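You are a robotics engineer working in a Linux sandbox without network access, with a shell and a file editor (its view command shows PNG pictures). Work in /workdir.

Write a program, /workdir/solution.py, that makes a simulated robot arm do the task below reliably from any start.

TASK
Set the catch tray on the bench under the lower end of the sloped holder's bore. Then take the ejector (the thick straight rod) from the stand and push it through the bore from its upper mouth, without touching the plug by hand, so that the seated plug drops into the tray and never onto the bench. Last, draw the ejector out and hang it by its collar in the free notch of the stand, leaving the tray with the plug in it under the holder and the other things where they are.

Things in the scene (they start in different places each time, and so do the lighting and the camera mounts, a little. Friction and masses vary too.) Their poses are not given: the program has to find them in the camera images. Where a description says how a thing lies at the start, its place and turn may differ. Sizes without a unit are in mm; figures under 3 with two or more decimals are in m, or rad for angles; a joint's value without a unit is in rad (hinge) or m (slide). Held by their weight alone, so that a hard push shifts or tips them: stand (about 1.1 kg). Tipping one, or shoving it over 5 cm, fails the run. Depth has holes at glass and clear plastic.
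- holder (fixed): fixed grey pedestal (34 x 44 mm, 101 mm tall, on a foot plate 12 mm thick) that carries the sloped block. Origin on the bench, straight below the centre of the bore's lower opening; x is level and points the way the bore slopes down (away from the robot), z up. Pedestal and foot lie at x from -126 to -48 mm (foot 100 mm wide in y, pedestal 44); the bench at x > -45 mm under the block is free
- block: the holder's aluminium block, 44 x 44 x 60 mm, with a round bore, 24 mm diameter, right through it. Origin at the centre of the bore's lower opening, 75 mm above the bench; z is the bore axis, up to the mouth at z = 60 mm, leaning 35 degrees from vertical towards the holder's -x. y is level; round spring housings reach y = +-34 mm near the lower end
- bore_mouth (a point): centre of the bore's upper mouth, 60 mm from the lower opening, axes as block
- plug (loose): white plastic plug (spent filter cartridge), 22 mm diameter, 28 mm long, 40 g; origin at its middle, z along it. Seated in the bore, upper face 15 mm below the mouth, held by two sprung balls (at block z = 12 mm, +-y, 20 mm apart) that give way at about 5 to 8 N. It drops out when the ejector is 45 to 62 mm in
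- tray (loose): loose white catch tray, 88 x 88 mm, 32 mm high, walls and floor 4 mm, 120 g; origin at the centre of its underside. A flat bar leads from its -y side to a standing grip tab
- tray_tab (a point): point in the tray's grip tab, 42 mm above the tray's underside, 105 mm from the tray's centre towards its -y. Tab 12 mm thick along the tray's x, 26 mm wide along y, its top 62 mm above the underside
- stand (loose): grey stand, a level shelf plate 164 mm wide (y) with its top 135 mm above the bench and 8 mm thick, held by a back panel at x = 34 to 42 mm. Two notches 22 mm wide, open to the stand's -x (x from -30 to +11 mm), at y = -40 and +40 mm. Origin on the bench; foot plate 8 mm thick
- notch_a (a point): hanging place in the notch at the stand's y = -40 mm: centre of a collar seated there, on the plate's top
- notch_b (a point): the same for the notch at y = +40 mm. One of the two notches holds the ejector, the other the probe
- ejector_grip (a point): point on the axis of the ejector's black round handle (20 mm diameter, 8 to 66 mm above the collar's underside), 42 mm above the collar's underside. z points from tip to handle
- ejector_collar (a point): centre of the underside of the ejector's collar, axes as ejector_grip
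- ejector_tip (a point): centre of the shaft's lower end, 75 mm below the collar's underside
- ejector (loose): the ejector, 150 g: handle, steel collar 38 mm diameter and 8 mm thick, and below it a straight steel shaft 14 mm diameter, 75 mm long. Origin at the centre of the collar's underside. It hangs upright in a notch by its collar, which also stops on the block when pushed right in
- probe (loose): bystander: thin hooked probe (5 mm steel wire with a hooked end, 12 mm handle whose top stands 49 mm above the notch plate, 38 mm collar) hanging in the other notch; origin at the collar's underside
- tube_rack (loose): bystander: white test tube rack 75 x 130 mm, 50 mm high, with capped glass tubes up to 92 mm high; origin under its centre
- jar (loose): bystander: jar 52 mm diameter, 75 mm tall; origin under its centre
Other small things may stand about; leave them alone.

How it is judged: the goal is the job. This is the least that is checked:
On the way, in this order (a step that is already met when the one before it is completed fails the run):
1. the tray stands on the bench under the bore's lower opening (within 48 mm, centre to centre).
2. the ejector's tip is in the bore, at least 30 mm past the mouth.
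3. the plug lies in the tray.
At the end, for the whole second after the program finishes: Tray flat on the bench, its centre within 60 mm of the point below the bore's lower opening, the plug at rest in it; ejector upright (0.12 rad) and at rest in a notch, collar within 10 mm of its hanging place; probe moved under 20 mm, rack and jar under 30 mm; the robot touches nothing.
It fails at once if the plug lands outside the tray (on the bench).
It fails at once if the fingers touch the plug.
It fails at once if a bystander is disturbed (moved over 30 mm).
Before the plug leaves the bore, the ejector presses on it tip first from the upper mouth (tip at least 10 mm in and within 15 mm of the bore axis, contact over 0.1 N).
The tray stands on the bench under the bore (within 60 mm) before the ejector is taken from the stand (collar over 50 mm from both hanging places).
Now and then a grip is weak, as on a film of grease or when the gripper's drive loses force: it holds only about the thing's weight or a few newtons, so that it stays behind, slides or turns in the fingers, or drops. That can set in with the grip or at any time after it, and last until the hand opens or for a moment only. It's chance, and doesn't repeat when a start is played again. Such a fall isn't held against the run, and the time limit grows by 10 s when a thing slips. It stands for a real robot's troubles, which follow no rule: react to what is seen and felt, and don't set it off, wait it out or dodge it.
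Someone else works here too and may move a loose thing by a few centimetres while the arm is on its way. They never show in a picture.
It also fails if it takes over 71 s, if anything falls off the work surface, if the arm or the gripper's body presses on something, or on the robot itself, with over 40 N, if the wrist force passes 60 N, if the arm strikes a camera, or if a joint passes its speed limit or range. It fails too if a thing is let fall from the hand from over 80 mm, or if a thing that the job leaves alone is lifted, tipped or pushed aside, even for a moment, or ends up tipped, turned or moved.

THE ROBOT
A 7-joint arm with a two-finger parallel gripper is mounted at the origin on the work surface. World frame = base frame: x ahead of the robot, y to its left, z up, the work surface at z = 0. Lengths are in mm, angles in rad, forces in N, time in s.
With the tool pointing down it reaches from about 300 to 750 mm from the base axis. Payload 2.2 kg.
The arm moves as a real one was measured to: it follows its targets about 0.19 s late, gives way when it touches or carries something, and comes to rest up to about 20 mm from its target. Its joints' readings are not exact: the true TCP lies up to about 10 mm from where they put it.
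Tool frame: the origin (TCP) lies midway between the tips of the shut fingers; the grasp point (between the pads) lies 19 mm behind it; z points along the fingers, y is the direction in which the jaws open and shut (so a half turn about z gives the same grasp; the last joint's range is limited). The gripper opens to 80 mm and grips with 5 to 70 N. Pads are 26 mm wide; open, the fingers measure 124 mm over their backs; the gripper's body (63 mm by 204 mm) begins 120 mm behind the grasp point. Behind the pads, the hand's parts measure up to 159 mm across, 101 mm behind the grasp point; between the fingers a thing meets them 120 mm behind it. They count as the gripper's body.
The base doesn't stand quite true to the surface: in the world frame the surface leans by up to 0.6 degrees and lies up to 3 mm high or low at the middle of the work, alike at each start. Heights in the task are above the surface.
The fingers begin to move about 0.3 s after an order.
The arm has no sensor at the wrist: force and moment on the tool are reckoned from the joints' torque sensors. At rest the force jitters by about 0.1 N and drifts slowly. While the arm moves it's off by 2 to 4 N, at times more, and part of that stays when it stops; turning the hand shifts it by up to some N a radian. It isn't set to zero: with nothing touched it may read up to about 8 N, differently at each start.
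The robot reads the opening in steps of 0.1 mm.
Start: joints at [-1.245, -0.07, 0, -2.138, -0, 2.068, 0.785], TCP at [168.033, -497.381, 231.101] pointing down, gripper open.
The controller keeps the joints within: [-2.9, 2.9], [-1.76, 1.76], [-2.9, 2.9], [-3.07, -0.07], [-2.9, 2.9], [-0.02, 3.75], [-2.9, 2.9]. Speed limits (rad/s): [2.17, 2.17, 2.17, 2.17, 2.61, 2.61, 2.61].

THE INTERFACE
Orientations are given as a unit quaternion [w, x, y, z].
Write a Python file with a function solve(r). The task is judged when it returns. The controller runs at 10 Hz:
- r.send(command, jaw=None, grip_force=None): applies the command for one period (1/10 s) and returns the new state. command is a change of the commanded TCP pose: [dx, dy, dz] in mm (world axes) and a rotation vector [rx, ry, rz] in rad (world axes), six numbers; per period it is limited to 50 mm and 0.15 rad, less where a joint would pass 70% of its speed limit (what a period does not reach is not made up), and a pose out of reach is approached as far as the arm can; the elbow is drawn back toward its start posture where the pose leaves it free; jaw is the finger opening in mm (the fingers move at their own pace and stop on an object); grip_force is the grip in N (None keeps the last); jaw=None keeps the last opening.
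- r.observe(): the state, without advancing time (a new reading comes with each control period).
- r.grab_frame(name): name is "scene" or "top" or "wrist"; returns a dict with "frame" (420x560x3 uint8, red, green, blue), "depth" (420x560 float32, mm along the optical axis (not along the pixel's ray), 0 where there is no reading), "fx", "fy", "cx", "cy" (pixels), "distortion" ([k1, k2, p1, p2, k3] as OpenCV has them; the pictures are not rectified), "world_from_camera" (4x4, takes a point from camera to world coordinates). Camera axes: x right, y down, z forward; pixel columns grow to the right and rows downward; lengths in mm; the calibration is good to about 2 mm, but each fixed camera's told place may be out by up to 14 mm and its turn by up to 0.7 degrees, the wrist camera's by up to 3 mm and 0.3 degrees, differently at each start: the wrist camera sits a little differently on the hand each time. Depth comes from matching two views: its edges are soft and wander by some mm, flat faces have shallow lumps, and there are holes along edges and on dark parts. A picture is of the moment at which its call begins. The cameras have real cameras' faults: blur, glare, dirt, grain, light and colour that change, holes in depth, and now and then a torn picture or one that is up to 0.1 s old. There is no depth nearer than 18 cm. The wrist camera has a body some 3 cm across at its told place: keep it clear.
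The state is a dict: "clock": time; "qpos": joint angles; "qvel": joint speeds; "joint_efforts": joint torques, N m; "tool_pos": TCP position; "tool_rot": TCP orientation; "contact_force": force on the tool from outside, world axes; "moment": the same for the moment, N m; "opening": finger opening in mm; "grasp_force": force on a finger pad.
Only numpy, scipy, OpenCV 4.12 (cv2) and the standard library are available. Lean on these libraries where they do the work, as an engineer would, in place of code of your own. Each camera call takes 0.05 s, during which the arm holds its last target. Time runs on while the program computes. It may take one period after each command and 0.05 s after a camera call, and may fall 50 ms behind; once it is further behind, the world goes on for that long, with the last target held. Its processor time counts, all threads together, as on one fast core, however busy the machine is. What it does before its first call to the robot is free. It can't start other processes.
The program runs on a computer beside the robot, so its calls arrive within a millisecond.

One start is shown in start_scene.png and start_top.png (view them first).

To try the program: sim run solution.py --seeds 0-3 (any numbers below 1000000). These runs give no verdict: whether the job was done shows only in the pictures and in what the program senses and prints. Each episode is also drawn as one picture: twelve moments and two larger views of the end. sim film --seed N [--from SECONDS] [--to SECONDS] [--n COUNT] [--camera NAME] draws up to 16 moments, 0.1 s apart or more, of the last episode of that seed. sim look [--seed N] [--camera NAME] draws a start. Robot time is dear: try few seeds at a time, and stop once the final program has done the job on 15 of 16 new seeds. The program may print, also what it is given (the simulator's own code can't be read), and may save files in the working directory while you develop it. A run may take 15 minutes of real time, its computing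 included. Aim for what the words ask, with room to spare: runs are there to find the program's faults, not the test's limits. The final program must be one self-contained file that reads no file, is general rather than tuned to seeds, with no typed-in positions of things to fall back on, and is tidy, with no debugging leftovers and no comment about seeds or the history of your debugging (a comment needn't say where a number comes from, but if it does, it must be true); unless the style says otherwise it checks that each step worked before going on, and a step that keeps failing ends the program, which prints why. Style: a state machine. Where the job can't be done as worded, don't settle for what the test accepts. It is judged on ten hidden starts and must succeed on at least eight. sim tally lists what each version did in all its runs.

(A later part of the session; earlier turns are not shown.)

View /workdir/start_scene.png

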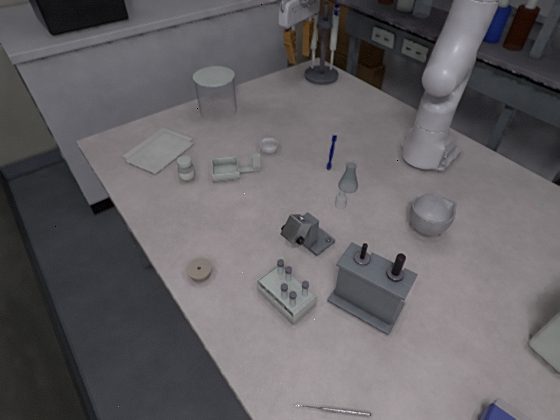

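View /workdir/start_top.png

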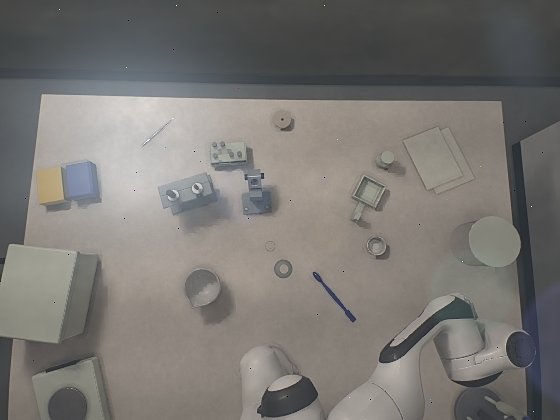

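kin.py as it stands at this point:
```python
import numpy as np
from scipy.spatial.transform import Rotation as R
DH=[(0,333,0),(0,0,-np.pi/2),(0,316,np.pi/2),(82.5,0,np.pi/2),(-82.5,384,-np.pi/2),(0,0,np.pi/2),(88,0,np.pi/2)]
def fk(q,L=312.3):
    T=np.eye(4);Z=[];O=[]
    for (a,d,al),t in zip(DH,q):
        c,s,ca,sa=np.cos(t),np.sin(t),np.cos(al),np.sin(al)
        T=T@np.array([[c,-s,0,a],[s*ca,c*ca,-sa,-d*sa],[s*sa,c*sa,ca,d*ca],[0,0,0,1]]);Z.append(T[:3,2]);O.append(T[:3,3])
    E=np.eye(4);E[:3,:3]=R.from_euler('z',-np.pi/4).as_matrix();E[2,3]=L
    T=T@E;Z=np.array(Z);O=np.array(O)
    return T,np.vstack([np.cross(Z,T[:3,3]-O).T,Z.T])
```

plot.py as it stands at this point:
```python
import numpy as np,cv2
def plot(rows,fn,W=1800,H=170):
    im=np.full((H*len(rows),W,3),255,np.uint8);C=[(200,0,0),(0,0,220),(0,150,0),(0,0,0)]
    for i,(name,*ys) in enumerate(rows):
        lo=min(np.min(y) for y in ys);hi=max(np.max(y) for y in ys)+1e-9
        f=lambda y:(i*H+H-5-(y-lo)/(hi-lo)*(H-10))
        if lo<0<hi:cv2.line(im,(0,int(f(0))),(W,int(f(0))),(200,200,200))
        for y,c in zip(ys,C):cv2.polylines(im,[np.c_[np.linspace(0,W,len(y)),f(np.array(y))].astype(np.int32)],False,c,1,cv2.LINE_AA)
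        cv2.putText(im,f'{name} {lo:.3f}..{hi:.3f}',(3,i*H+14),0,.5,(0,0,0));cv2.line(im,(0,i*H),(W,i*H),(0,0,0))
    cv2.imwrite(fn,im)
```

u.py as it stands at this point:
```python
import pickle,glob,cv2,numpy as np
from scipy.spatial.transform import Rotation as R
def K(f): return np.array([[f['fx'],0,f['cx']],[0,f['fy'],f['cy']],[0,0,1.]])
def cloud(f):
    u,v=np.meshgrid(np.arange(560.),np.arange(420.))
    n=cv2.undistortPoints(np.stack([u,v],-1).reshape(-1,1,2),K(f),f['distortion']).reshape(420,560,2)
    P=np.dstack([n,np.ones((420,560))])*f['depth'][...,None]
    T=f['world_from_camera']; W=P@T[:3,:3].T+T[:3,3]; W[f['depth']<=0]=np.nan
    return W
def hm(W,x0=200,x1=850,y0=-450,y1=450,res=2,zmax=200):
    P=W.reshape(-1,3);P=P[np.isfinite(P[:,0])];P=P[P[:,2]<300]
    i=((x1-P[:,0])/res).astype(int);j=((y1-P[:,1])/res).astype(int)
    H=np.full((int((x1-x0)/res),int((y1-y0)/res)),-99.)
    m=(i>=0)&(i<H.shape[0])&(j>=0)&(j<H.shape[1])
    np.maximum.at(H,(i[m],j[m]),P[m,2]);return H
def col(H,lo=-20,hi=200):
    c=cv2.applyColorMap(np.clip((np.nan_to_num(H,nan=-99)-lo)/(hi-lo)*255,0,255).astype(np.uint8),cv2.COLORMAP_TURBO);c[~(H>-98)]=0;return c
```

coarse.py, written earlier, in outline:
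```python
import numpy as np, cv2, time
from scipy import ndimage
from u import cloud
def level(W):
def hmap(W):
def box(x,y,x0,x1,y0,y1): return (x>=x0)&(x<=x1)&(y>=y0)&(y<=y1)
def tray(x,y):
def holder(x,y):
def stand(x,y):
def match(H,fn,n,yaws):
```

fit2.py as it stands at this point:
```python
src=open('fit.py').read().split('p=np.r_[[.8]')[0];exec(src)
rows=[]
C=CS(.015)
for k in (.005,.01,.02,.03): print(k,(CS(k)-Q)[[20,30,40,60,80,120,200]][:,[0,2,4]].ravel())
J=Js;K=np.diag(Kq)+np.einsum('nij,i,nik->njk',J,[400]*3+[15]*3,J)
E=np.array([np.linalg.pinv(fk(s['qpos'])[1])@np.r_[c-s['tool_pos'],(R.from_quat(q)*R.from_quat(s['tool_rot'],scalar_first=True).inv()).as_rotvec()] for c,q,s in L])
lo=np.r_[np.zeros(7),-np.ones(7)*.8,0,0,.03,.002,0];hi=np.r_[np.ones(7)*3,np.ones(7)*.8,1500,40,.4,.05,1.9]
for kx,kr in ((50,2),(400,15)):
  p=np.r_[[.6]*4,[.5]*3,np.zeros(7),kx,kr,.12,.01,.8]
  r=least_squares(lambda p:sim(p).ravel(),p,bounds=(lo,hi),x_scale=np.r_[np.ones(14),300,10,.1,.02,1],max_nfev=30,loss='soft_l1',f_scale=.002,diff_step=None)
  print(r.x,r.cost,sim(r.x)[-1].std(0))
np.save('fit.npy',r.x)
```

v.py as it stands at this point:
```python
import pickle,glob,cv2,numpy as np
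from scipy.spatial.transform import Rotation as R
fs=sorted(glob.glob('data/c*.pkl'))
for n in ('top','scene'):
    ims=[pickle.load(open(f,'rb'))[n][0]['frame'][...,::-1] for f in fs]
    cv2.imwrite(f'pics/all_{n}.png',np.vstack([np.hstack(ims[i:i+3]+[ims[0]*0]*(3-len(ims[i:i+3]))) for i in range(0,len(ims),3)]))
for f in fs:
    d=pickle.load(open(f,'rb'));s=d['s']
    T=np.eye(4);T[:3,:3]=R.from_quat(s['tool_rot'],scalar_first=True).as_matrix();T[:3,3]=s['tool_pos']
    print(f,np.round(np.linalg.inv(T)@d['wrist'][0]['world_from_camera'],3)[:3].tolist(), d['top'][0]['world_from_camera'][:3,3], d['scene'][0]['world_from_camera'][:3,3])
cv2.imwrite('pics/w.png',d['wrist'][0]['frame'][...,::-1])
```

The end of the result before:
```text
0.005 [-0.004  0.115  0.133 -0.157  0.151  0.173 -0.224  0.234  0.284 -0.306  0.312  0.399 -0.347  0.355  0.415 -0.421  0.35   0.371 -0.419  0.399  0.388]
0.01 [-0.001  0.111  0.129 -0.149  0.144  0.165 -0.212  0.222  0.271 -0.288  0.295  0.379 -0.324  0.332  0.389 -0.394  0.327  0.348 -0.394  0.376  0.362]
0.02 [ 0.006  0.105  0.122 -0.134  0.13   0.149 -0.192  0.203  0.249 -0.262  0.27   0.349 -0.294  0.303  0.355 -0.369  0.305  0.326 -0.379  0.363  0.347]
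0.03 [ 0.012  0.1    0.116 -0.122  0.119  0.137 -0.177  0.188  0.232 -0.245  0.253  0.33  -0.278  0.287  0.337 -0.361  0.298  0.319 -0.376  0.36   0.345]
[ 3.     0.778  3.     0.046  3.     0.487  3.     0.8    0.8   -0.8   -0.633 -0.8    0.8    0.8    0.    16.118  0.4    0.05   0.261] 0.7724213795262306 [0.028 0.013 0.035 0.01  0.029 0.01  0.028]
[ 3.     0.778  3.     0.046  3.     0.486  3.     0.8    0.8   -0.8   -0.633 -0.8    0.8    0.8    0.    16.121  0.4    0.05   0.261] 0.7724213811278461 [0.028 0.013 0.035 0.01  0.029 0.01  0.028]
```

```bash
cd /workdir; sed -i 's/@(q0-q)/@((q0-q)*np.eye(7)[2])/; s/ks=np.array(\[.*\]);CS=/ks=np.array([.03,.05,.08,.1,.13,.16,.2,.3,.4]);CS=/' fit.py; sed -i 's/(.005,.01,.02,.03)/(.05,.1,.15,.2,.3)/; s/.03,.002,0\]/.03,.03,0]/; s/.4,.05,1.9/.4,.4,1.9/; s/.12,.01,.8/.12,.15,.8/' fit2.py; python3 fit2.py
```

```text
0.05 [ 0.027  0.086  0.101 -0.083  0.082  0.095 -0.113  0.125  0.159 -0.129  0.139  0.194 -0.12   0.127  0.152 -0.124  0.085  0.108 -0.05   0.051  0.019]
0.1 [ 0.058  0.058  0.069 -0.015  0.017  0.022 -0.025  0.034  0.054 -0.015  0.022  0.056 -0.009  0.011  0.017 -0.041  0.009  0.032 -0.002  0.004 -0.028]
0.15 [ 0.085  0.033  0.041  0.039 -0.036 -0.038  0.037 -0.031 -0.022  0.049 -0.044 -0.022  0.038 -0.038 -0.039 -0.025 -0.005  0.017  0.007 -0.005 -0.037]
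0.2 [ 0.108  0.011  0.016  0.084 -0.08  -0.087  0.08  -0.077 -0.078  0.085 -0.081 -0.066  0.056 -0.057 -0.061 -0.024 -0.006  0.016  0.011 -0.008 -0.04 ]
0.3 [ 0.148 -0.027 -0.027  0.149 -0.144 -0.16   0.133 -0.134 -0.146  0.117 -0.114 -0.105  0.065 -0.066 -0.071 -0.029 -0.001  0.021  0.015 -0.013 -0.044]
[  1.844   0.633   0.834   0.495   1.326   0.706   0.243  -0.071   0.622   0.293  -0.8    -0.092  -0.292  -0.076 191.694  12.03    0.105   0.144
   1.092] 0.03073730656937404 [0.006 0.006 0.007 0.004 0.008 0.002 0.005]
[  1.843   0.633   0.835   0.495   1.326   0.706   0.243  -0.071   0.622   0.292  -0.8    -0.092  -0.292  -0.075 191.661  12.03    0.105   0.144
   1.092] 0.030737312984077076 [0.006 0.006 0.007 0.004 0.008 0.002 0.005]
```

```bash
cd /workdir; cat > id2.py <<'E'
import sys;sys.path.insert(0,'/workdir')
import numpy as np,pickle
from kin import fk
from scipy.spatial.transform import Rotation as R
def down(yaw,tilt=0): return R.from_euler('z',yaw)*R.from_euler('y',-tilt)*R.from_euler('x',np.pi)
D=np.array([.018,.014,.016,.014,.024,.022,.022])
def solve(r):
    s=r.observe();log=[]
    cp=s['tool_pos'].copy();cr=R.from_quat(s['tool_rot'],scalar_first=True)
    ref=(cp.copy(),cr);hist=[ref]*4;I=np.zeros(6)
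    def diff(a,b): return np.r_[a[0]-b[0],(a[1]*b[1].inv()).as_rotvec()]
    def step(t,ds,ki,kp):
        nonlocal s,cp,cr,I
        hist.append(t);m=(s['tool_pos'],R.from_quat(s['tool_rot'],scalar_first=True))
        J=fk(s['qpos'])[1];Ji=np.linalg.pinv(J)
        e=.5*diff(hist[-3],m)+.5*diff(hist[-4],m)
        sp=np.abs(Ji@diff(hist[-1],hist[-5])).max()
        if sp<.1: I+=ki*e
        want=Ji@diff(t,m)
        off=I+kp*e*(sp<.1)+J@(ds*D*np.clip(want/.003,-1,1))
        np_,nr=t[0]+off[:3],R.from_rotvec(off[3:])*t[1]
        s=r.send(diff((np_,nr),(cp,cr)));cp,cr=np_,nr
        m=(s['tool_pos'],R.from_quat(s['tool_rot'],scalar_first=True))
        log.append(np.r_[t[1].inv().apply(m[0]+m[1].apply([0,0,98])-t[0])-[0,0,98],diff(m,t)[3:],s['contact_force']])
    def go(p,q,n,hold,*a):
        p0,r0=hist[-1];d=np.array(p)-p0;w=(q*r0.inv()).as_rotvec()
        u=np.linspace(0,1,n+1)[1:];u=u*u*(3-2*u)
        for k in list(u)+[1]*hold: step((p0+d*k,R.from_rotvec(w*k)*r0),*a)
    A=np.array([500,150,300.]);B=np.array([480,0,240.]);q=down(-.2,.6);ax=q.apply([0,0,1])
    go(A,down(0),22,3,0,.2,0)
    del log[:]
    for a in ((0,.3,.3),(.6,.15,0),(.9,.1,0),(.6,.3,0),(.9,.2,0)):
        go(B,q,12,12,*a);go(B+[2,3,0],q,1,9,*a);go(B+[2,3,0]+ax*80,q,25,5,*a);go(B+[2,3,0],q,12,4,*a);go(A,down(0),12,10,*a);go(A-[0,0,80],down(0),8,8,*a);go(A,down(0),5,0,*a)
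    np.save('/workdir/data/id2.npy',log)
E
sim run id2.py --seeds 1-1 | grep -v drawn; python3 -c "
from plot import *;L=np.load('data/id2.npy');print(L.shape)
plot([(str(k),np.clip(L[:,k],-c,c),L[:,k]*0+c/4,L[:,k]*0-c/4) for k,c in enumerate([6,6,6,.04,.04,.04,10,10,10])],'pics/h.png')"
```

View /workdir/pics/h.png

```text
seed 1: ran (65.3 s)
  peaks (forces smoothed over 0.04 s; joint_speed as a share of its limit): {'wrist_N': 3.34, 'joint_speed': 0.51}
1 run
(615, 9)
```

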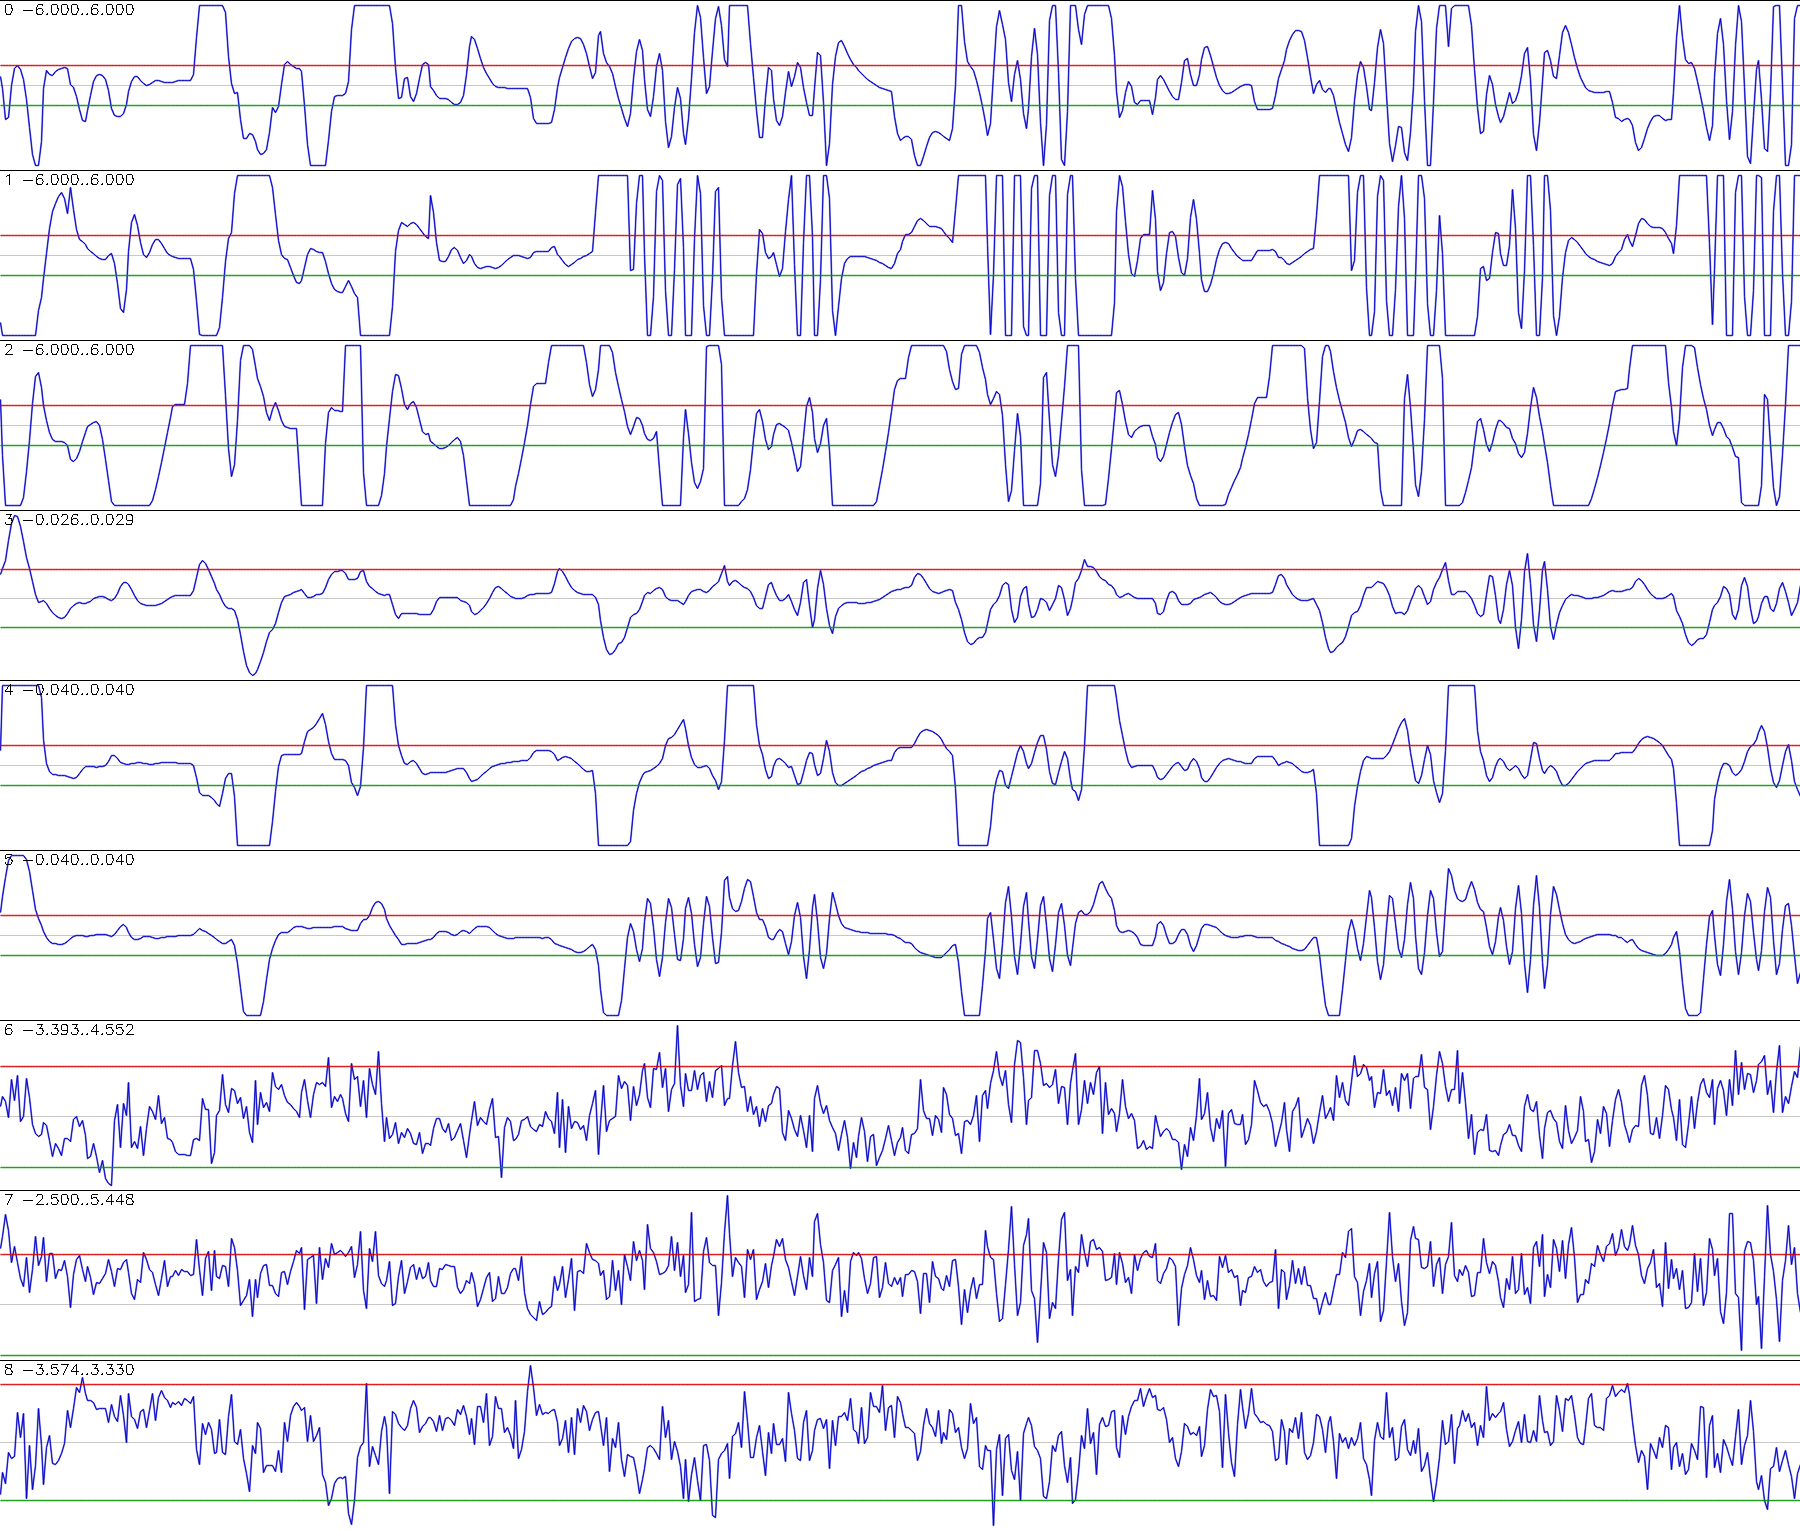

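```bash
cd /workdir; cat > geo.py <<'E'
from u import *
from coarse import level
fr,log=pickle.load(open(glob.glob('data/e*.pkl')[0],'rb'))
def pts(n):
    W=cloud(fr[n][1]);c=level(W);P=W.reshape(-1,3);P=P[np.isfinite(P[:,0])]
    nrm=np.r_[-c[:2],1];nrm/=np.linalg.norm(nrm);Rm=R.align_vectors([[0,0,1]],[nrm])[0];print(n,c)
    o=np.array([550,0,c@[550,0,1]]);return Rm.apply(P-o)+[550,0,0]
def views(P,x,y,a):
    P=R.from_euler('z',-a).apply(P-[x,y,0]);P=P[(abs(P[:,0])<140)&(abs(P[:,1])<130)&(P[:,2]>3)&(P[:,2]<220)]
    o=[]
    for i,j in((0,1),(0,2),(1,2)):
        im=np.full((560,560,3),255,np.uint8);off=140 if j==1 else 20
        for g in range(-140,260,20):
            cv2.line(im,((g+140)*2,0),((g+140)*2,560),(200,200,200) if g else (0,0,255));cv2.line(im,(0,560-(g+off)*2),(560,560-(g+off)*2),(200,200,200) if g else (0,0,255))
        im[np.clip(560-(P[:,j]+off)*2,0,559).astype(int),np.clip((P[:,i]+140)*2,0,559).astype(int)]=col(P[:,2:3])[:,0]//4*3;o.append(im)
    return np.hstack(o)
cv2.imwrite('pics/h.png',np.vstack([views(pts('tray'),598,-242,.11),views(np.vstack([pts('holder'),pts('stand'),pts('bore')]),586,66,-.3),views(pts('stand'),506,282,-.1)]))
E
python3 geo.py
```

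View /workdir/pics/h.png

```text
tray [ 0.01253128 -0.01410299 -8.08132986]
holder [ 1.79618564e-02 -4.90108499e-03 -9.16968731e+00]
stand [ 1.65437061e-02 -4.05164492e-05 -9.86997741e+00]
bore [ 0.00794803 -0.01151263 -2.93614298]
stand [ 1.65437061e-02 -4.05164492e-05 -9.86997741e+00]
```

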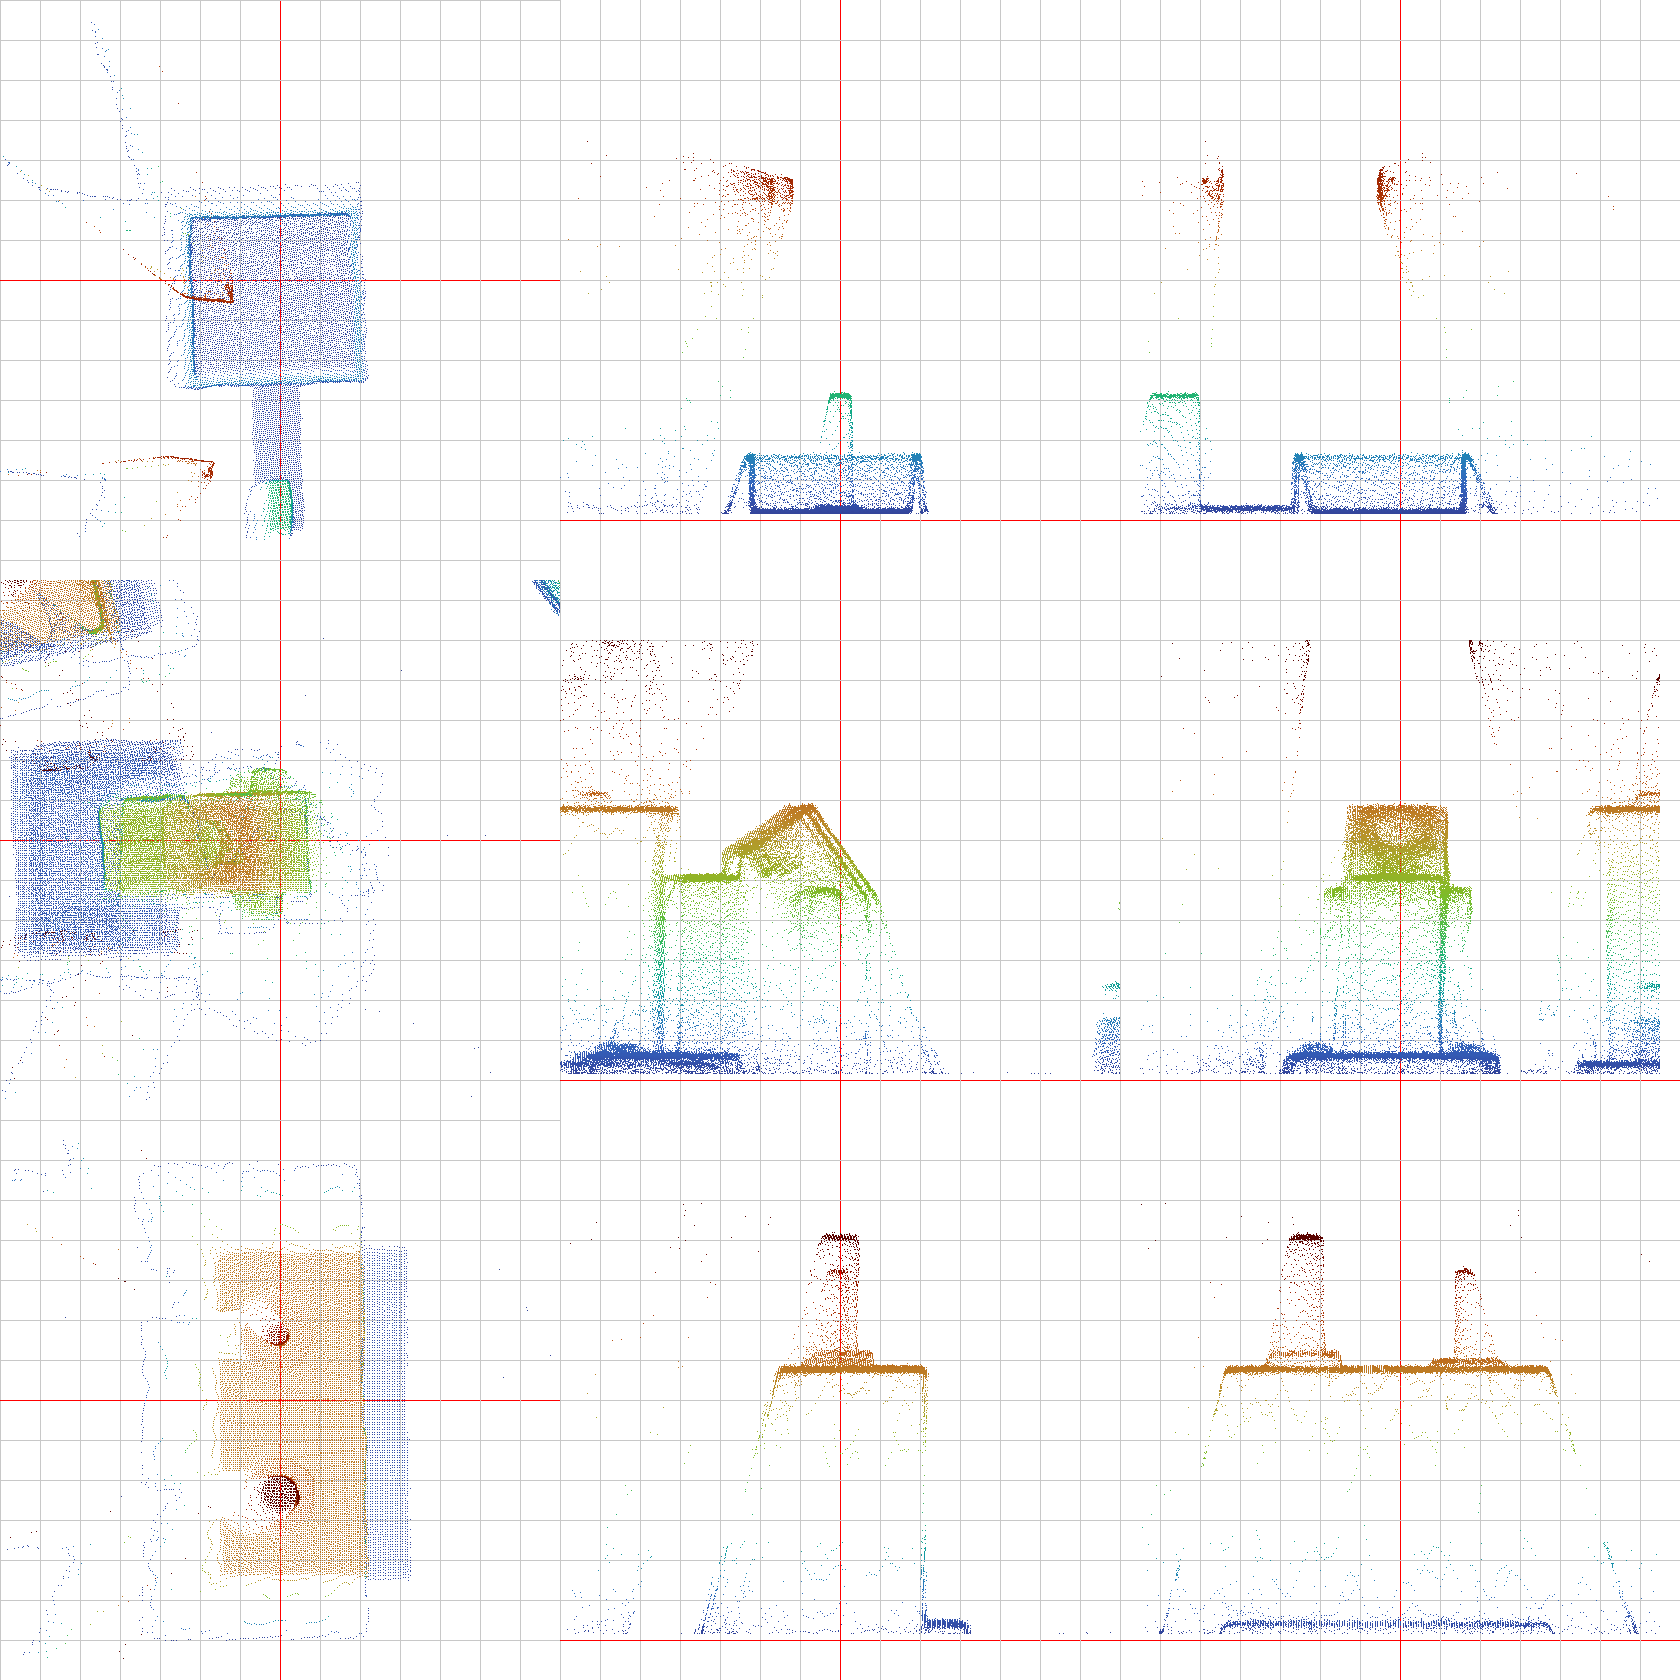

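```bash
cd /workdir; cat > solution.py <<'E'
"""Catch tray under the holder, plug pushed out with the ejector, ejector hung up again.

The top camera gives rough places; the wrist camera's depth, fitted with shape models,
gives exact ones just before each action. Lengths are in mm, poses are 4x4 matrices.
"""
import cv2
import numpy as np
from scipy.optimize import least_squares
from scipy.spatial.transform import Rotation

cv2.setNumThreads(1)


class Failure(Exception):
    """The job cannot go on."""


# ---------------------------------------------------------------- poses

def pose(x=0.0, y=0.0, z=0.0, yaw=0.0, turn=None):
    """Pose from a position and either a yaw or a rotation vector."""
    T = np.eye(4)
    T[:3, :3] = Rotation.from_rotvec([0, 0, yaw] if turn is None else turn).as_matrix()
    T[:3, 3] = x, y, z
    return T


inv = np.linalg.inv


def apply(T, points):
    return np.asarray(points) @ T[:3, :3].T + T[:3, 3]


def difference(A, B):
    """Shift and rotation vector, in world axes, that take pose B to pose A."""
    return np.r_[A[:3, 3] - B[:3, 3], Rotation.from_matrix(A[:3, :3] @ B[:3, :3].T).as_rotvec()]


def moved(T, change):
    """Pose T after a shift and a rotation vector in world axes."""
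    out = pose(*(T[:3, 3] + change[:3]), turn=change[3:])
    out[:3, :3] = out[:3, :3] @ T[:3, :3]
    return out


def raised(T, dz):
    return pose(z=dz) @ T


def yaw_of(T):
    return np.arctan2(T[1, 0], T[0, 0])


def wrap(angle):
    return (angle + np.pi) % (2 * np.pi) - np.pi


def gap(A, B):
    return np.linalg.norm(A[:3, 3] - B[:3, 3])


def lean(A, B):
    """Angle between the z axes of two poses."""
    return np.arccos(np.clip(A[:3, 2] @ B[:3, 2], -1, 1))


DOWN = pose(turn=[np.pi, 0, 0])

# ---------------------------------------------------------------- the things

BLOCK = pose(z=75, turn=[0, -np.radians(35), 0])    # in the holder's frame
MOUTH = BLOCK @ pose(z=60)
TAB_Y = -105
SHELF_Z = 135
NOTCH_Y = (-40, 40)
SHAFT = 75
HANDLE_TOP = 66


def box(p, x, y, z):
    """Signed distance of points to a box given by its three ranges."""
    d = [abs(p[:, i] - (lo + hi) / 2) - (hi - lo) / 2 for i, (lo, hi) in enumerate((x, y, z))]
    return np.sqrt(sum(np.maximum(v, 0) ** 2 for v in d)) + np.minimum(np.maximum.reduce(d), 0)


def rod(p, radius, z):
    """Signed distance of points to a cylinder on the z axis."""
    a = np.hypot(p[:, 0], p[:, 1]) - radius
    b = abs(p[:, 2] - (z[0] + z[1]) / 2) - (z[1] - z[0]) / 2
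    return np.hypot(np.maximum(a, 0), np.maximum(b, 0)) + np.minimum(np.maximum(a, b), 0)


def tray_shape(p):
    bowl = np.maximum(box(p, (-44, 44), (-44, 44), (0, 32)), -box(p, (-40, 40), (-40, 40), (4, 60)))
    return np.minimum.reduce([bowl, box(p, (-12, 12), (-118, -44), (0, 6)),
                              box(p, (-6, 6), (-118, -92), (0, 62))])


def holder_shape(p):
    b = apply(inv(BLOCK), p)
    block = np.maximum(box(b, (-22, 22), (-22, 22), (0, 60)), -rod(b, 12, (45, 90)))
    return np.minimum.reduce([block, rod((b - [0, 0, 12])[:, [0, 2, 1]], 9, (-34, 34)),
                              box(p, (-87, -45), (-22, 22), (0, 101)),
                              box(p, (-126, -48), (-50, 50), (0, 12))])


def stand_shape(p):
    folded = np.c_[p[:, 0], abs(p[:, 1]), p[:, 2]]
    shelf = np.maximum(box(p, (-30, 42), (-82, 82), (127, 135)),
                       -box(folded, (-60, 11), (29, 51), (100, 160)))
    return np.minimum.reduce([shelf, box(p, (34, 42), (-82, 82), (0, 135)),
                              box(p, (-40, 64), (-82, 82), (0, 8))])


def ejector_shape(p):
    return np.minimum.reduce([rod(p, 10, (4, HANDLE_TOP)), rod(p, 19, (0, 8)), rod(p, 7, (-SHAFT, 4))])


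CELL = 4.0      # of height maps


class Thing:
    """A shape that stands on the bench, and its height map with a rim of free bench."""

    def __init__(self, name, shape, yaws, reach):
        self.name, self.shape, self.yaws = name, shape, yaws
        ticks = np.arange(-reach, reach + 1, 2.0)
        x, y = (g.ravel() for g in np.meshgrid(ticks, ticks, indexing="ij"))
        z = np.full(x.shape, 160.0)
        for _ in range(60):
            z -= np.clip(shape(np.c_[x, y, z]), 0, 8)
        self.heights = np.maximum(z, 0).reshape(len(ticks), -1).astype(np.float32)
        self.outline = cv2.dilate((self.heights > 0).astype(np.float32), np.ones((11, 11)))

    def template(self, yaw, blur):
        """Height map and weights of the thing turned by yaw."""
        n = len(self.heights) // 2
        turn = cv2.getRotationMatrix2D((n, n), np.degrees(yaw), 1)
        heights, weights = (cv2.warpAffine(a, turn, a.shape) for a in (self.heights, self.outline))
        heights = cv2.GaussianBlur(heights, (0, 0), blur / 2) if blur else cv2.dilate(heights, np.ones((3, 3)))
        return heights[::2, ::2], weights[::2, ::2]


TRAY = Thing("tray", tray_shape, np.arange(-np.pi, np.pi, 0.13), 136)
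HOLDER = Thing("holder", holder_shape, np.arange(-1.2, 1.21, 0.12), 152)
STAND = Thing("stand", stand_shape, np.arange(-1.2, 1.21, 0.12), 120)

# ---------------------------------------------------------------- seeing

WORK_AREA = ((200, 860), (-520, 560))
RAYS = {}


class View:
    """One depth picture as world points, with the bench plane found in it."""

    def __init__(self, frame, tool=None):
        depth = frame["depth"]
        self.camera = frame["world_from_camera"]
        key = (frame["fx"], frame["cx"])
        if key not in RAYS:
            K = np.array([[frame["fx"], 0, frame["cx"]], [0, frame["fy"], frame["cy"]], [0, 0, 1]])
            pixels = np.indices(depth.shape, np.float32)[::-1].reshape(2, -1).T[:, None]
            flat = cv2.undistortPoints(np.ascontiguousarray(pixels), K, frame["distortion"])[:, 0]
            RAYS[key] = np.c_[flat, np.ones(len(flat), np.float32)].reshape(*depth.shape, 3)
        self.rays = RAYS[key]
        self.depth = depth
        valid = depth > 0
        if tool is not None:
            kernel = np.ones((3, 3))
            step = cv2.dilate(depth, kernel) - cv2.erode(np.where(valid, depth, np.float32(1e4)), kernel)
            valid &= step < 16
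        self.points = apply(self.camera, self.rays[valid] * depth[valid, None])
        if tool is not None:
            p = apply(inv(tool), self.points)
            self.points = self.points[~((p[:, 2] < 7) & (abs(p[:, 0]) < 20) & (abs(p[:, 1]) < 80))]
        self.plane = self._bench_plane()
        self.heights = self.points[:, 2] - self.points[:, :2] @ self.plane[:2] - self.plane[2]

    def _bench_plane(self):
        p = self.points[::23]
        (x0, x1), (y0, y1) = WORK_AREA
        p = p[(p[:, 0] > x0) & (p[:, 0] < x1) & (p[:, 1] > y0) & (p[:, 1] < y1) & (abs(p[:, 2]) < 45)]
        if len(p) < 100:
            return np.zeros(3)
        A = np.c_[p[:, :2], np.ones(len(p))]
        plane = np.array([0, 0, np.median(p[:, 2])])
        for band in (15, 8, 4, 3):
            near = abs(p[:, 2] - A @ plane) < band
            plane = np.linalg.lstsq(A[near], p[near, 2], rcond=None)[0]
        return plane

    def drop(self, shape, T, margin):
        """Forget the points that belong to a shape at pose T."""
        near = np.flatnonzero(np.abs(self.points - T[:3, 3]).max(1) < 130)
        gone = near[shape(apply(inv(T), self.points[near])) < margin]
        self.points, self.heights = np.delete(self.points, gone, 0), np.delete(self.heights, gone)

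    def on_bench(self, x, y, yaw):
        tilt = pose(x, y, self.plane @ [x, y, 1], turn=[self.plane[1], -self.plane[0], 0])
        return tilt @ pose(yaw=yaw)

    def height_map(self, area):
        """Greatest height above the bench in each cell, NaN where nothing was seen."""
        corner, far = np.array(area).T
        size = ((far - corner) / CELL).astype(int)
        cells = np.floor((self.points[:, :2] - corner) / CELL).astype(int)
        inside = (cells >= 0).all(1) & (cells < size).all(1) & (self.heights > -30)
        grid = np.full(size, -np.inf, np.float32)
        np.maximum.at(grid, tuple(cells[inside].T), self.heights[inside].astype(np.float32))
        return np.where(np.isfinite(grid), grid, np.nan)

    def search(self, thing, area, yaws, blur=0.0):
        """Best match of the thing's height map: its pose, and a mismatch (0 perfect, 1 bare bench)."""
        grid = self.height_map(area)
        trust = np.where(np.isnan(grid), np.float32(0.4), np.float32(1))
        grid = np.clip(np.nan_to_num(grid), 0, 140)
        best = (np.inf,)
        for yaw in yaws:
            h, w = thing.template(yaw, blur)
            cost = sum(cv2.filter2D(a, -1, k, borderType=cv2.BORDER_REPLICATE) for a, k in
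                       ((grid ** 2, w), (grid, -2 * h * w), (trust, h * h * w))) / (h * h * w).sum()
            cell = np.unravel_index(cost.argmin(), cost.shape)
            best = min(best, (cost[cell], *(np.array(area)[:, 0] + (np.array(cell) + 0.5) * CELL), yaw))
        return self.on_bench(*best[1:]), best[0]

    def locate(self, thing, guess):
        """Exact pose of a thing that stands near the guess, or None."""
        area = [(c - 170, c + 170) for c in guess[:2, 3]]
        rough, mismatch = self.search(thing, area, yaw_of(guess) + np.arange(-0.48, 0.5, 0.12))
        T, share, count = fit(thing.shape, self.points[self.heights > 3], rough, UPRIGHT)
        print('   locate', thing.name, round(float(mismatch), 2), round(share, 2), count, T[:3, 3].round(1), round(yaw_of(T), 3))  # DBG
        return T if mismatch < 0.6 and share > 0.6 and count > 300 else None


UPRIGHT = (0, 1, 2, 5)      # freedoms of a fit: shifts along x, y, z, then turns about them
ROUND = (0, 1, 2, 3, 4)


def fit(shape, points, T, freedoms, scales=(4.0, 1.2)):
    """Fit a shape to the points near it: pose, share of those points on it, and their number."""
    def changed(values):
        v = np.zeros(6)
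        v[list(freedoms)] = values
        return pose(*v[:3], turn=v[3:] / 60)

    points = points[np.abs(points - T[:3, 3]).max(1) < 160]
    for scale in scales:
        local = apply(inv(T), points)
        local = local[shape(local) < 3 * scale + 1]
        count = len(local)
        if count < 30:
            return T, 0.0, count
        local = local[::1 + count // 1500]
        result = least_squares(lambda v: np.r_[shape(apply(inv(changed(v)), local)), 0.05 * v],
                               np.zeros(len(freedoms)), loss="cauchy", f_scale=scale, max_nfev=10, ftol=1e-4)
        T = T @ changed(result.x)
    return T, np.mean(abs(result.fun[:len(local)]) < 2), count


# ---------------------------------------------------------------- the arm

LINKS = ((0, 333, 0), (0, 0, -1), (0, 316, 1), (82.5, 0, 1), (-82.5, 384, -1), (0, 0, 1), (88, 0, 1))
FLANGE = pose(z=312.3, yaw=-np.pi / 4)


def kinematics(q):
    """Tool pose and Jacobian for the joint angles q."""
    T, axes, origins = np.eye(4), [], []
    for (a, d, twist), angle in zip(LINKS, q):
        c, s, ct = np.cos(angle), np.sin(angle), 1 - abs(twist)
        T = T @ [[c, -s, 0, a], [s * ct, c * ct, -twist, -d * twist], [s * twist, c * twist, ct, d * ct], [0, 0, 0, 1]]
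        axes.append(T[:3, 2])
        origins.append(T[:3, 3])
    T = T @ FLANGE
    return T, np.vstack([np.cross(axes, T[:3, 3] - np.array(origins)).T, np.transpose(axes)])


def wrist_angle(T):
    """About where the last joint stands when the tool points down at pose T."""
    return wrap(np.pi / 4 + np.arctan2(T[1, 3], T[0, 3]) - yaw_of(T))


def heading(T):
    """The tool's yaw, unwrapped to what the last joint's range allows."""
    return np.pi / 4 + np.arctan2(T[1, 3], T[0, 3]) - wrist_angle(T)


def between(A, B, u):
    """Tool pose at share u of the way from A to B, turning the way the last joint can."""
    spin = heading(B) - heading(A)
    rest = difference(pose(yaw=-spin) @ B, A)[3:]
    T = pose(yaw=spin * u) @ moved(A, np.r_[0, 0, 0, rest * u])
    T[:3, 3] = A[:3, 3] + u * (B[:3, 3] - A[:3, 3])
    return T


class Arm:
    """Follows reference poses; a PI loop on the measured pose takes out sag and joint friction."""

    def __init__(self, robot):
        self.robot = robot
        self._read(robot.observe())
        self.command = self.tool
        self.trail = [self.tool] * 5
        self.integral = np.zeros(6)
        self.jaw = self.grip = None

    def _read(self, state):
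        self.state = state
        w, x, y, z = state["tool_rot"]
        self.tool = pose(*state["tool_pos"], turn=Rotation.from_quat([x, y, z, w]).as_rotvec())
        self.force = np.array(state["contact_force"])
        self.opening = state["opening"]

    @property
    def reference(self):
        return self.trail[-1]

    def step(self, reference, correct=True):
        self.trail = self.trail[1:] + [reference]
        to_joints = np.linalg.pinv(kinematics(self.state["qpos"])[1])
        # The arm runs late, so it is compared with the references of two and three periods ago.
        error = (difference(self.trail[-3], self.tool) + difference(self.trail[-4], self.tool)) / 2
        if not correct or np.abs(to_joints @ difference(reference, self.trail[0])).max() > 0.1:
            error[:] = 0
        limit = np.repeat([22, 0.06], 3)
        self.integral = np.clip(self.integral + 0.3 * error, -limit, limit)
        change = difference(moved(reference, self.integral + 0.3 * error), self.command)
        change /= max(1, np.linalg.norm(change[:3]) / 48, np.linalg.norm(change[3:]) / 0.145,
                      np.abs(to_joints @ change).max() / 0.14)
        self.command = moved(self.command, change)
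        self._read(self.robot.send(change, jaw=self.jaw, grip_force=self.grip))

    def wait(self, periods):
        for _ in range(periods):
            self.step(self.reference, correct=False)

    def move(self, goal, speed=350.0, max_force=25.0):
        """Move in a straight line at up to speed (mm/s). Stops and returns False at a collision."""
        start, force = self.reference, self.force
        angle = np.hypot(heading(goal) - heading(start), lean(goal, start))
        periods = int(np.ceil(max(3, 15 * gap(goal, start) / speed, 1.5 * angle / 0.135)))
        for u in np.arange(1, periods + 1) / periods:
            self.step(between(start, goal, u * u * (3 - 2 * u)))
            if np.linalg.norm(self.force - force) > max_force:
                self.relax()
                return False
        return True

    def relax(self):
        """Stop pressing: take the present pose as the reference."""
        self.trail = [self.tool] * 5
        self.integral *= 0.5
        self.wait(2)

    def settle(self, tolerance=1.2, ahead=0.0, periods=14):
        """Hold until the point that lies 'ahead' of the TCP is still and on its reference."""
        point = [0, 0, ahead]
        for _ in range(periods):
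            before = apply(self.tool, point)
            self.step(self.reference)
            now = apply(self.tool, point)
            if np.linalg.norm(now - apply(self.reference, point)) < tolerance > 1.5 * np.linalg.norm(now - before):
                return

    def halt(self):
        """Come to rest, so that a late picture still matches the pose."""
        for _ in range(10):
            before = self.tool
            self.wait(1)
            change = difference(self.tool, before)
            if np.linalg.norm(change[:3]) + 200 * np.linalg.norm(change[3:]) < 0.7:
                return

    def set_jaw(self, opening, grip=None):
        """Move the fingers and wait until they have stopped."""
        self.jaw, self.grip = opening, grip
        self.wait(4)
        for _ in range(15):
            before = self.opening
            self.wait(1)
            if abs(self.opening - before) < 0.3:
                return

    def view(self):
        self.halt()
        return View(self.robot.grab_frame("wrist"), self.tool)


# ---------------------------------------------------------------- the job

CATCH_X = 18            # the tray's centre lies this far down-slope of the bore's lower opening
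TRAY_GRIP_Z = 24        # TCP above the tray's underside
EJECTOR_GRIP_Z = 19     # TCP above the collar's underside
PUSH_DEPTH = 69
TRAVEL_Z = 235


class Job:
    """Each state is a method that does one step, checks it and returns the next state."""

    def __init__(self, robot):
        self.robot = robot
        self.arm = Arm(robot)
        self.held = None        # the ejector's pose in the tool frame

    def run(self):
        state, visits = self.survey, {}
        while state:
            visits[state] = visits.get(state, 0) + 1
            if visits[state] > 5:
                raise Failure(f"step '{state.__name__}' keeps failing")
            print(f"{self.arm.state['clock']:5.1f} s  {state.__name__}")
            state = state()

    def locate(self, thing, guess):
        for _ in range(3):
            self.view = self.arm.view()
            if self.held is not None:
                self.view.drop(ejector_shape, self.arm.tool @ self.held, 8)
            found = self.view.locate(thing, guess)
            if found is not None:
                return found
        raise Failure(f"the {thing.name} is not where it was expected")

    def survey(self):
        view = View(self.robot.grab_frame("top"))
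        found = [view.search(thing, WORK_AREA, thing.yaws, blur=5.0) for thing in (TRAY, HOLDER, STAND)]
        print([(T[:2, 3].round(), round(yaw_of(T), 2), round(float(c), 2)) for T, c in found])  # DBG
        if max(mismatch for _, mismatch in found) > 0.7:
            return self.survey
        self.tray, self.holder, self.stand = (T for T, _ in found)
        self.top = view
        return self.find_holder

    def find_holder(self):
        self.arm.move(self.holder @ pose(-50, -30, TRAVEL_Z - 20, yaw=0.5) @ DOWN, 450)
        self.holder = self.locate(HOLDER, self.holder)
        return self.grasp_tray

    def tab_grasp(self):
        for yaw in (np.pi / 2, -np.pi / 2):
            grasp = pose(0, TAB_Y, TRAY_GRIP_Z, yaw) @ DOWN
            if abs(wrist_angle(self.tray @ grasp)) < 2.6:
                break
        return grasp

    def grasp_tray(self):
        arm = self.arm
        arm.jaw = 80
        grasp = self.tab_grasp()
        for height in (150, 90, 90):
            aimed = self.tray @ grasp
            arm.move(raised(aimed, height))
            self.tray = self.locate(TRAY, self.tray)
            if height < 100 and gap(self.tray @ grasp, aimed) < 8:
                break
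        arm.jaw = 46
        if not arm.move(self.tray @ grasp, 160, 12):
            return self.grasp_tray
        arm.settle(1.5)
        arm.set_jaw(0, 60)
        print('   opening', arm.opening, arm.state['grasp_force'])  # DBG
        self.grasp = inv(self.tray) @ arm.tool
        self.grasp[0, 3] = 0
        return self.carry_tray

    def carry_tray(self):
        arm = self.arm
        goal = self.holder @ pose(CATCH_X)
        dock = goal @ pose(y=-100)
        arm.move(raised(arm.reference, 45), 200)
        arm.view()  # DBG
        arm.move(raised(dock @ self.grasp, 45), 300)
        arm.move(raised(dock @ self.grasp, 14), 200)
        arm.view()  # DBG
        arm.move(raised(goal @ self.grasp, 14), 200)
        arm.move(raised(goal @ self.grasp, -1), 60)
        arm.settle(2.5, periods=6)
        arm.set_jaw(46)
        arm.move(raised(arm.reference, 70))
        arm.jaw = 80
        arm.move(goal @ pose(0, -50, 200) @ pose(yaw=yaw_of(self.grasp)) @ DOWN)
        self.tray = self.locate(TRAY, goal)
        self.holder = self.locate(HOLDER, self.holder)
        print('   tray in holder', (inv(self.holder) @ self.tray)[:3, 3])  # DBG
        return self.grasp_ejector

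    def grasp_ejector(self):
        arm = self.arm
        arm.move(raised(arm.reference, 40))
        arm.move(self.stand @ pose(-20, 0, 260) @ DOWN)
        self.stand = self.locate(STAND, self.stand)
        fits = [fit(ejector_shape, self.view.points[self.view.heights > SHELF_Z + 4], self.stand @ pose(0, y, SHELF_Z), (0, 1)) for y in NOTCH_Y]
        p = apply(inv(self.stand), self.view.points)
        tall = [np.sum((np.hypot(p[:, 0], p[:, 1] - y) < 20) & (abs(p[:, 2] - 198) < 8)) for y in NOTCH_Y]
        print('   ', tall, [((inv(self.stand) @ T)[:3, 3].round(1), s, c) for T, s, c in fits])  # DBG
        k = int(np.argmax(tall))
        self.notch = pose(0, NOTCH_Y[k], SHELF_Z)
        ejector = fits[k][0]
        grasp = ejector @ pose(z=EJECTOR_GRIP_Z) @ DOWN
        arm.jaw = 50
        arm.move(raised(grasp, 70))
        arm.view()  # DBG
        arm.move(grasp, 130, 12)
        arm.settle(1.2)
        arm.set_jaw(0, 60)
        print('   opening', arm.opening, arm.state['grasp_force'])  # DBG
        self.held = inv(arm.tool) @ ejector
        self.look_held()
        arm.move(raised(arm.reference, SHAFT + 25), 160)
        self.look_held()
        return self.push

    def look_held(self):
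        view = self.arm.view()
        self.robot.grab_frame('scene')  # DBG
        T, share, count = fit(ejector_shape, view.points, self.arm.tool @ self.held, ROUND)
        T = inv(self.arm.tool) @ T
        print('   held', self.held[:3, 3].round(1), apply(self.held, [0, 0, -75]).round(1), '->', T[:3, 3].round(1), apply(T, [0, 0, -75]).round(1), share, count, self.arm.opening)  # DBG
        return T

    def push(self):
        arm = self.arm
        def at(depth, x=0):
            return self.holder @ MOUTH @ pose(0, x, SHAFT - depth, np.pi / 2) @ inv(self.held)
        arm.move(raised(arm.reference, 30))
        arm.move(at(-55, -15))
        self.holder = self.locate(HOLDER, self.holder)
        self.held[:3, 3] = self.look_held()[:3, 3]
        arm.move(at(-8), 150)
        arm.settle(1.0, 94)
        self.look_held()
        ok = arm.move(at(PUSH_DEPTH), 40, 25)
        arm.settle(2, periods=6)
        self.look_held()
        print('   pushed', ok, apply(inv(self.holder @ MOUTH) @ arm.tool @ self.held, [0, 0, -75]))  # DBG
        arm.move(at(-30), 120)
        self.look_held()
        return self.hang

    def hang(self):
        arm = self.arm
        def at(z, x=-1):
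            return self.stand @ self.notch @ pose(x, 0, z) @ inv(self.held)
        arm.move(raised(arm.reference, 60))
        arm.move(at(SHAFT + 65, -20))
        self.stand = self.locate(STAND, self.stand)
        self.held[:3, 3] = self.look_held()[:3, 3]
        arm.move(at(SHAFT + 10), 150)
        arm.settle(1.0, 94)
        arm.move(at(0), 80, 12)
        arm.settle(2, periods=5)
        arm.set_jaw(50)
        arm.move(raised(arm.reference, 110))
        self.held = None
        self.stand = self.locate(STAND, self.stand)
        self.robot.grab_frame('scene'); self.robot.grab_frame('top')  # DBG
        return None


def solve(r):
    try:
        Job(r).run()
        print("done")
    except Failure as failure:
        print(f"giving up: {failure}")
E
cat > dev.py <<'E'
import sys;sys.path.insert(0,'/workdir')
import pickle,os,traceback,numpy as np
import solution
class Rec:
    def __init__(s,r): s.r=r;s.frames=[];s.states=[]
    def observe(s): return s.r.observe()
    def send(s,*a,**k):
        o=s.r.send(*a,**k);s.states.append(o);return o
    def grab_frame(s,n):
        f=s.r.grab_frame(n);s.frames.append((n,s.states[-1] if s.states else None,f));return f
def solve(r):
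    x=Rec(r)
    try: solution.solve(x)
    except Exception: print(traceback.format_exc())
    tag='%d'%abs(x.frames[0][2]['world_from_camera'][0,3]*100)
    print('rec',tag,'end',x.states[-1]['clock'])
    pickle.dump((x.frames,x.states),open(f'/workdir/data/r{tag}.pkl','wb'))
E
cat > t1.py <<'E'
import time,pickle,glob;from solution import *
for f in sorted(glob.glob('data/c*.pkl')):
    d=pickle.load(open(f,'rb'));t=time.process_time();v=View(d['top'][0])
    print([(T[:2,3].round().tolist(),round(float(yaw_of(T)),2),round(float(c),2)) for T,c in [v.search(th,WORK_AREA,th.yaws,5.) for th in (TRAY,HOLDER,STAND)]],time.process_time()-t)
fr,log=pickle.load(open(glob.glob('data/e*.pkl')[0],'rb'))
for n,th,g in (('tray',TRAY,pose(598,-242,0,.11)),('holder',HOLDER,pose(586,66,0,-.3)),('stand',HOLDER,pose(586,66,0,-.3)),('bore',HOLDER,pose(586,66,0,-.3)),('stand',STAND,pose(506,282,0,-.1))):
  for k in (1,2):
    t=time.process_time();v=View(fr[n][k],kinematics(fr[n][0]['qpos'])[0]);t1=time.process_time();v.locate(th,g);print(t1-t,time.process_time()-t1)
E
OMP_NUM_THREADS=1 python3 t1.py
```

```text
[([602.0, -242.0], 0.11, 0.33), ([586.0, 70.0], -0.24, 0.1), ([510.0, 282.0], -0.12, 0.16)] 0.5336417800000001
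[([426.0, -210.0], 1.02, 0.25), ([602.0, 38.0], 0.12, 0.08), ([562.0, 382.0], 0.24, 0.2)] 0.5159898900000002
[([426.0, -218.0], 1.67, 0.28), ([542.0, -58.0], -0.24, 0.07), ([422.0, 306.0], 0.0, 0.17)] 0.5125985899999999
[([458.0, -362.0], 0.76, 0.33), ([666.0, 98.0], 0.24, 0.1), ([562.0, 334.0], 0.12, 0.21)] 0.5119818
[([558.0, -298.0], 2.32, 0.38), ([610.0, 58.0], -0.24, 0.07), ([562.0, 266.0], 0.12, 0.19)] 0.5282894090000001
[([462.0, -366.0], 2.58, 0.28), ([658.0, -38.0], -0.12, 0.08), ([554.0, 222.0], -0.12, 0.16)] 0.54098713
[([554.0, -282.0], -1.32, 0.38), ([550.0, -78.0], -0.12, 0.06), ([574.0, 322.0], 0.24, 0.19)] 0.5246429499999996
[([426.0, -350.0], 2.06, 0.31), ([610.0, 130.0], -0.12, 0.09), ([486.0, 374.0], 0.24, 0.2)] 0.5259166500000001
   locate tray 0.38 0.82 537 [ 425.3 -397.5    2.8] -0.048
0.041716110000000306 0.04668241999999978
   locate tray 0.32 0.99 9942 [ 595.  -250.5    2.9] 0.142
0.010868339999999144 0.046449080000000365
   locate holder 0.12 0.94 7199 [582.5  62.6   1.2] -0.269
0.011103170000000162 0.05537013999999996
   locate holder 0.1 0.94 7184 [582.6  62.6   1.1] -0.268
0.011350799999999772 0.05099541000000052
   locate holder 0.1 0.94 9341 [5.889e+02 6.700e+01 1.000e-01] -0.258
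0.011432810000000515 0.04989703999999939
   locate holder 0.1 0.94 9381 [5.89e+02 6.68e+01 1.00e-01] -0.258
0.01263853999999931 0.0494333900000008
   locate holder 0.12 0.88 8793 [579.3  67.4   1. ] -0.266
0.01096465999999996 0.05208771000000034
   locate holder 0.12 0.88 8870 [578.9  65.8   1. ] -0.276
0.01105016999999986 0.05330939999999984
   locate stand 0.12 0.93 12652 [504.8 275.8  -1.3] -0.088
0.011855230000000105 0.04501024999999981
   locate stand 0.11 0.93 12731 [505.  275.   -1.2] -0.087
0.0110276099999993 0.046826010000000196
```

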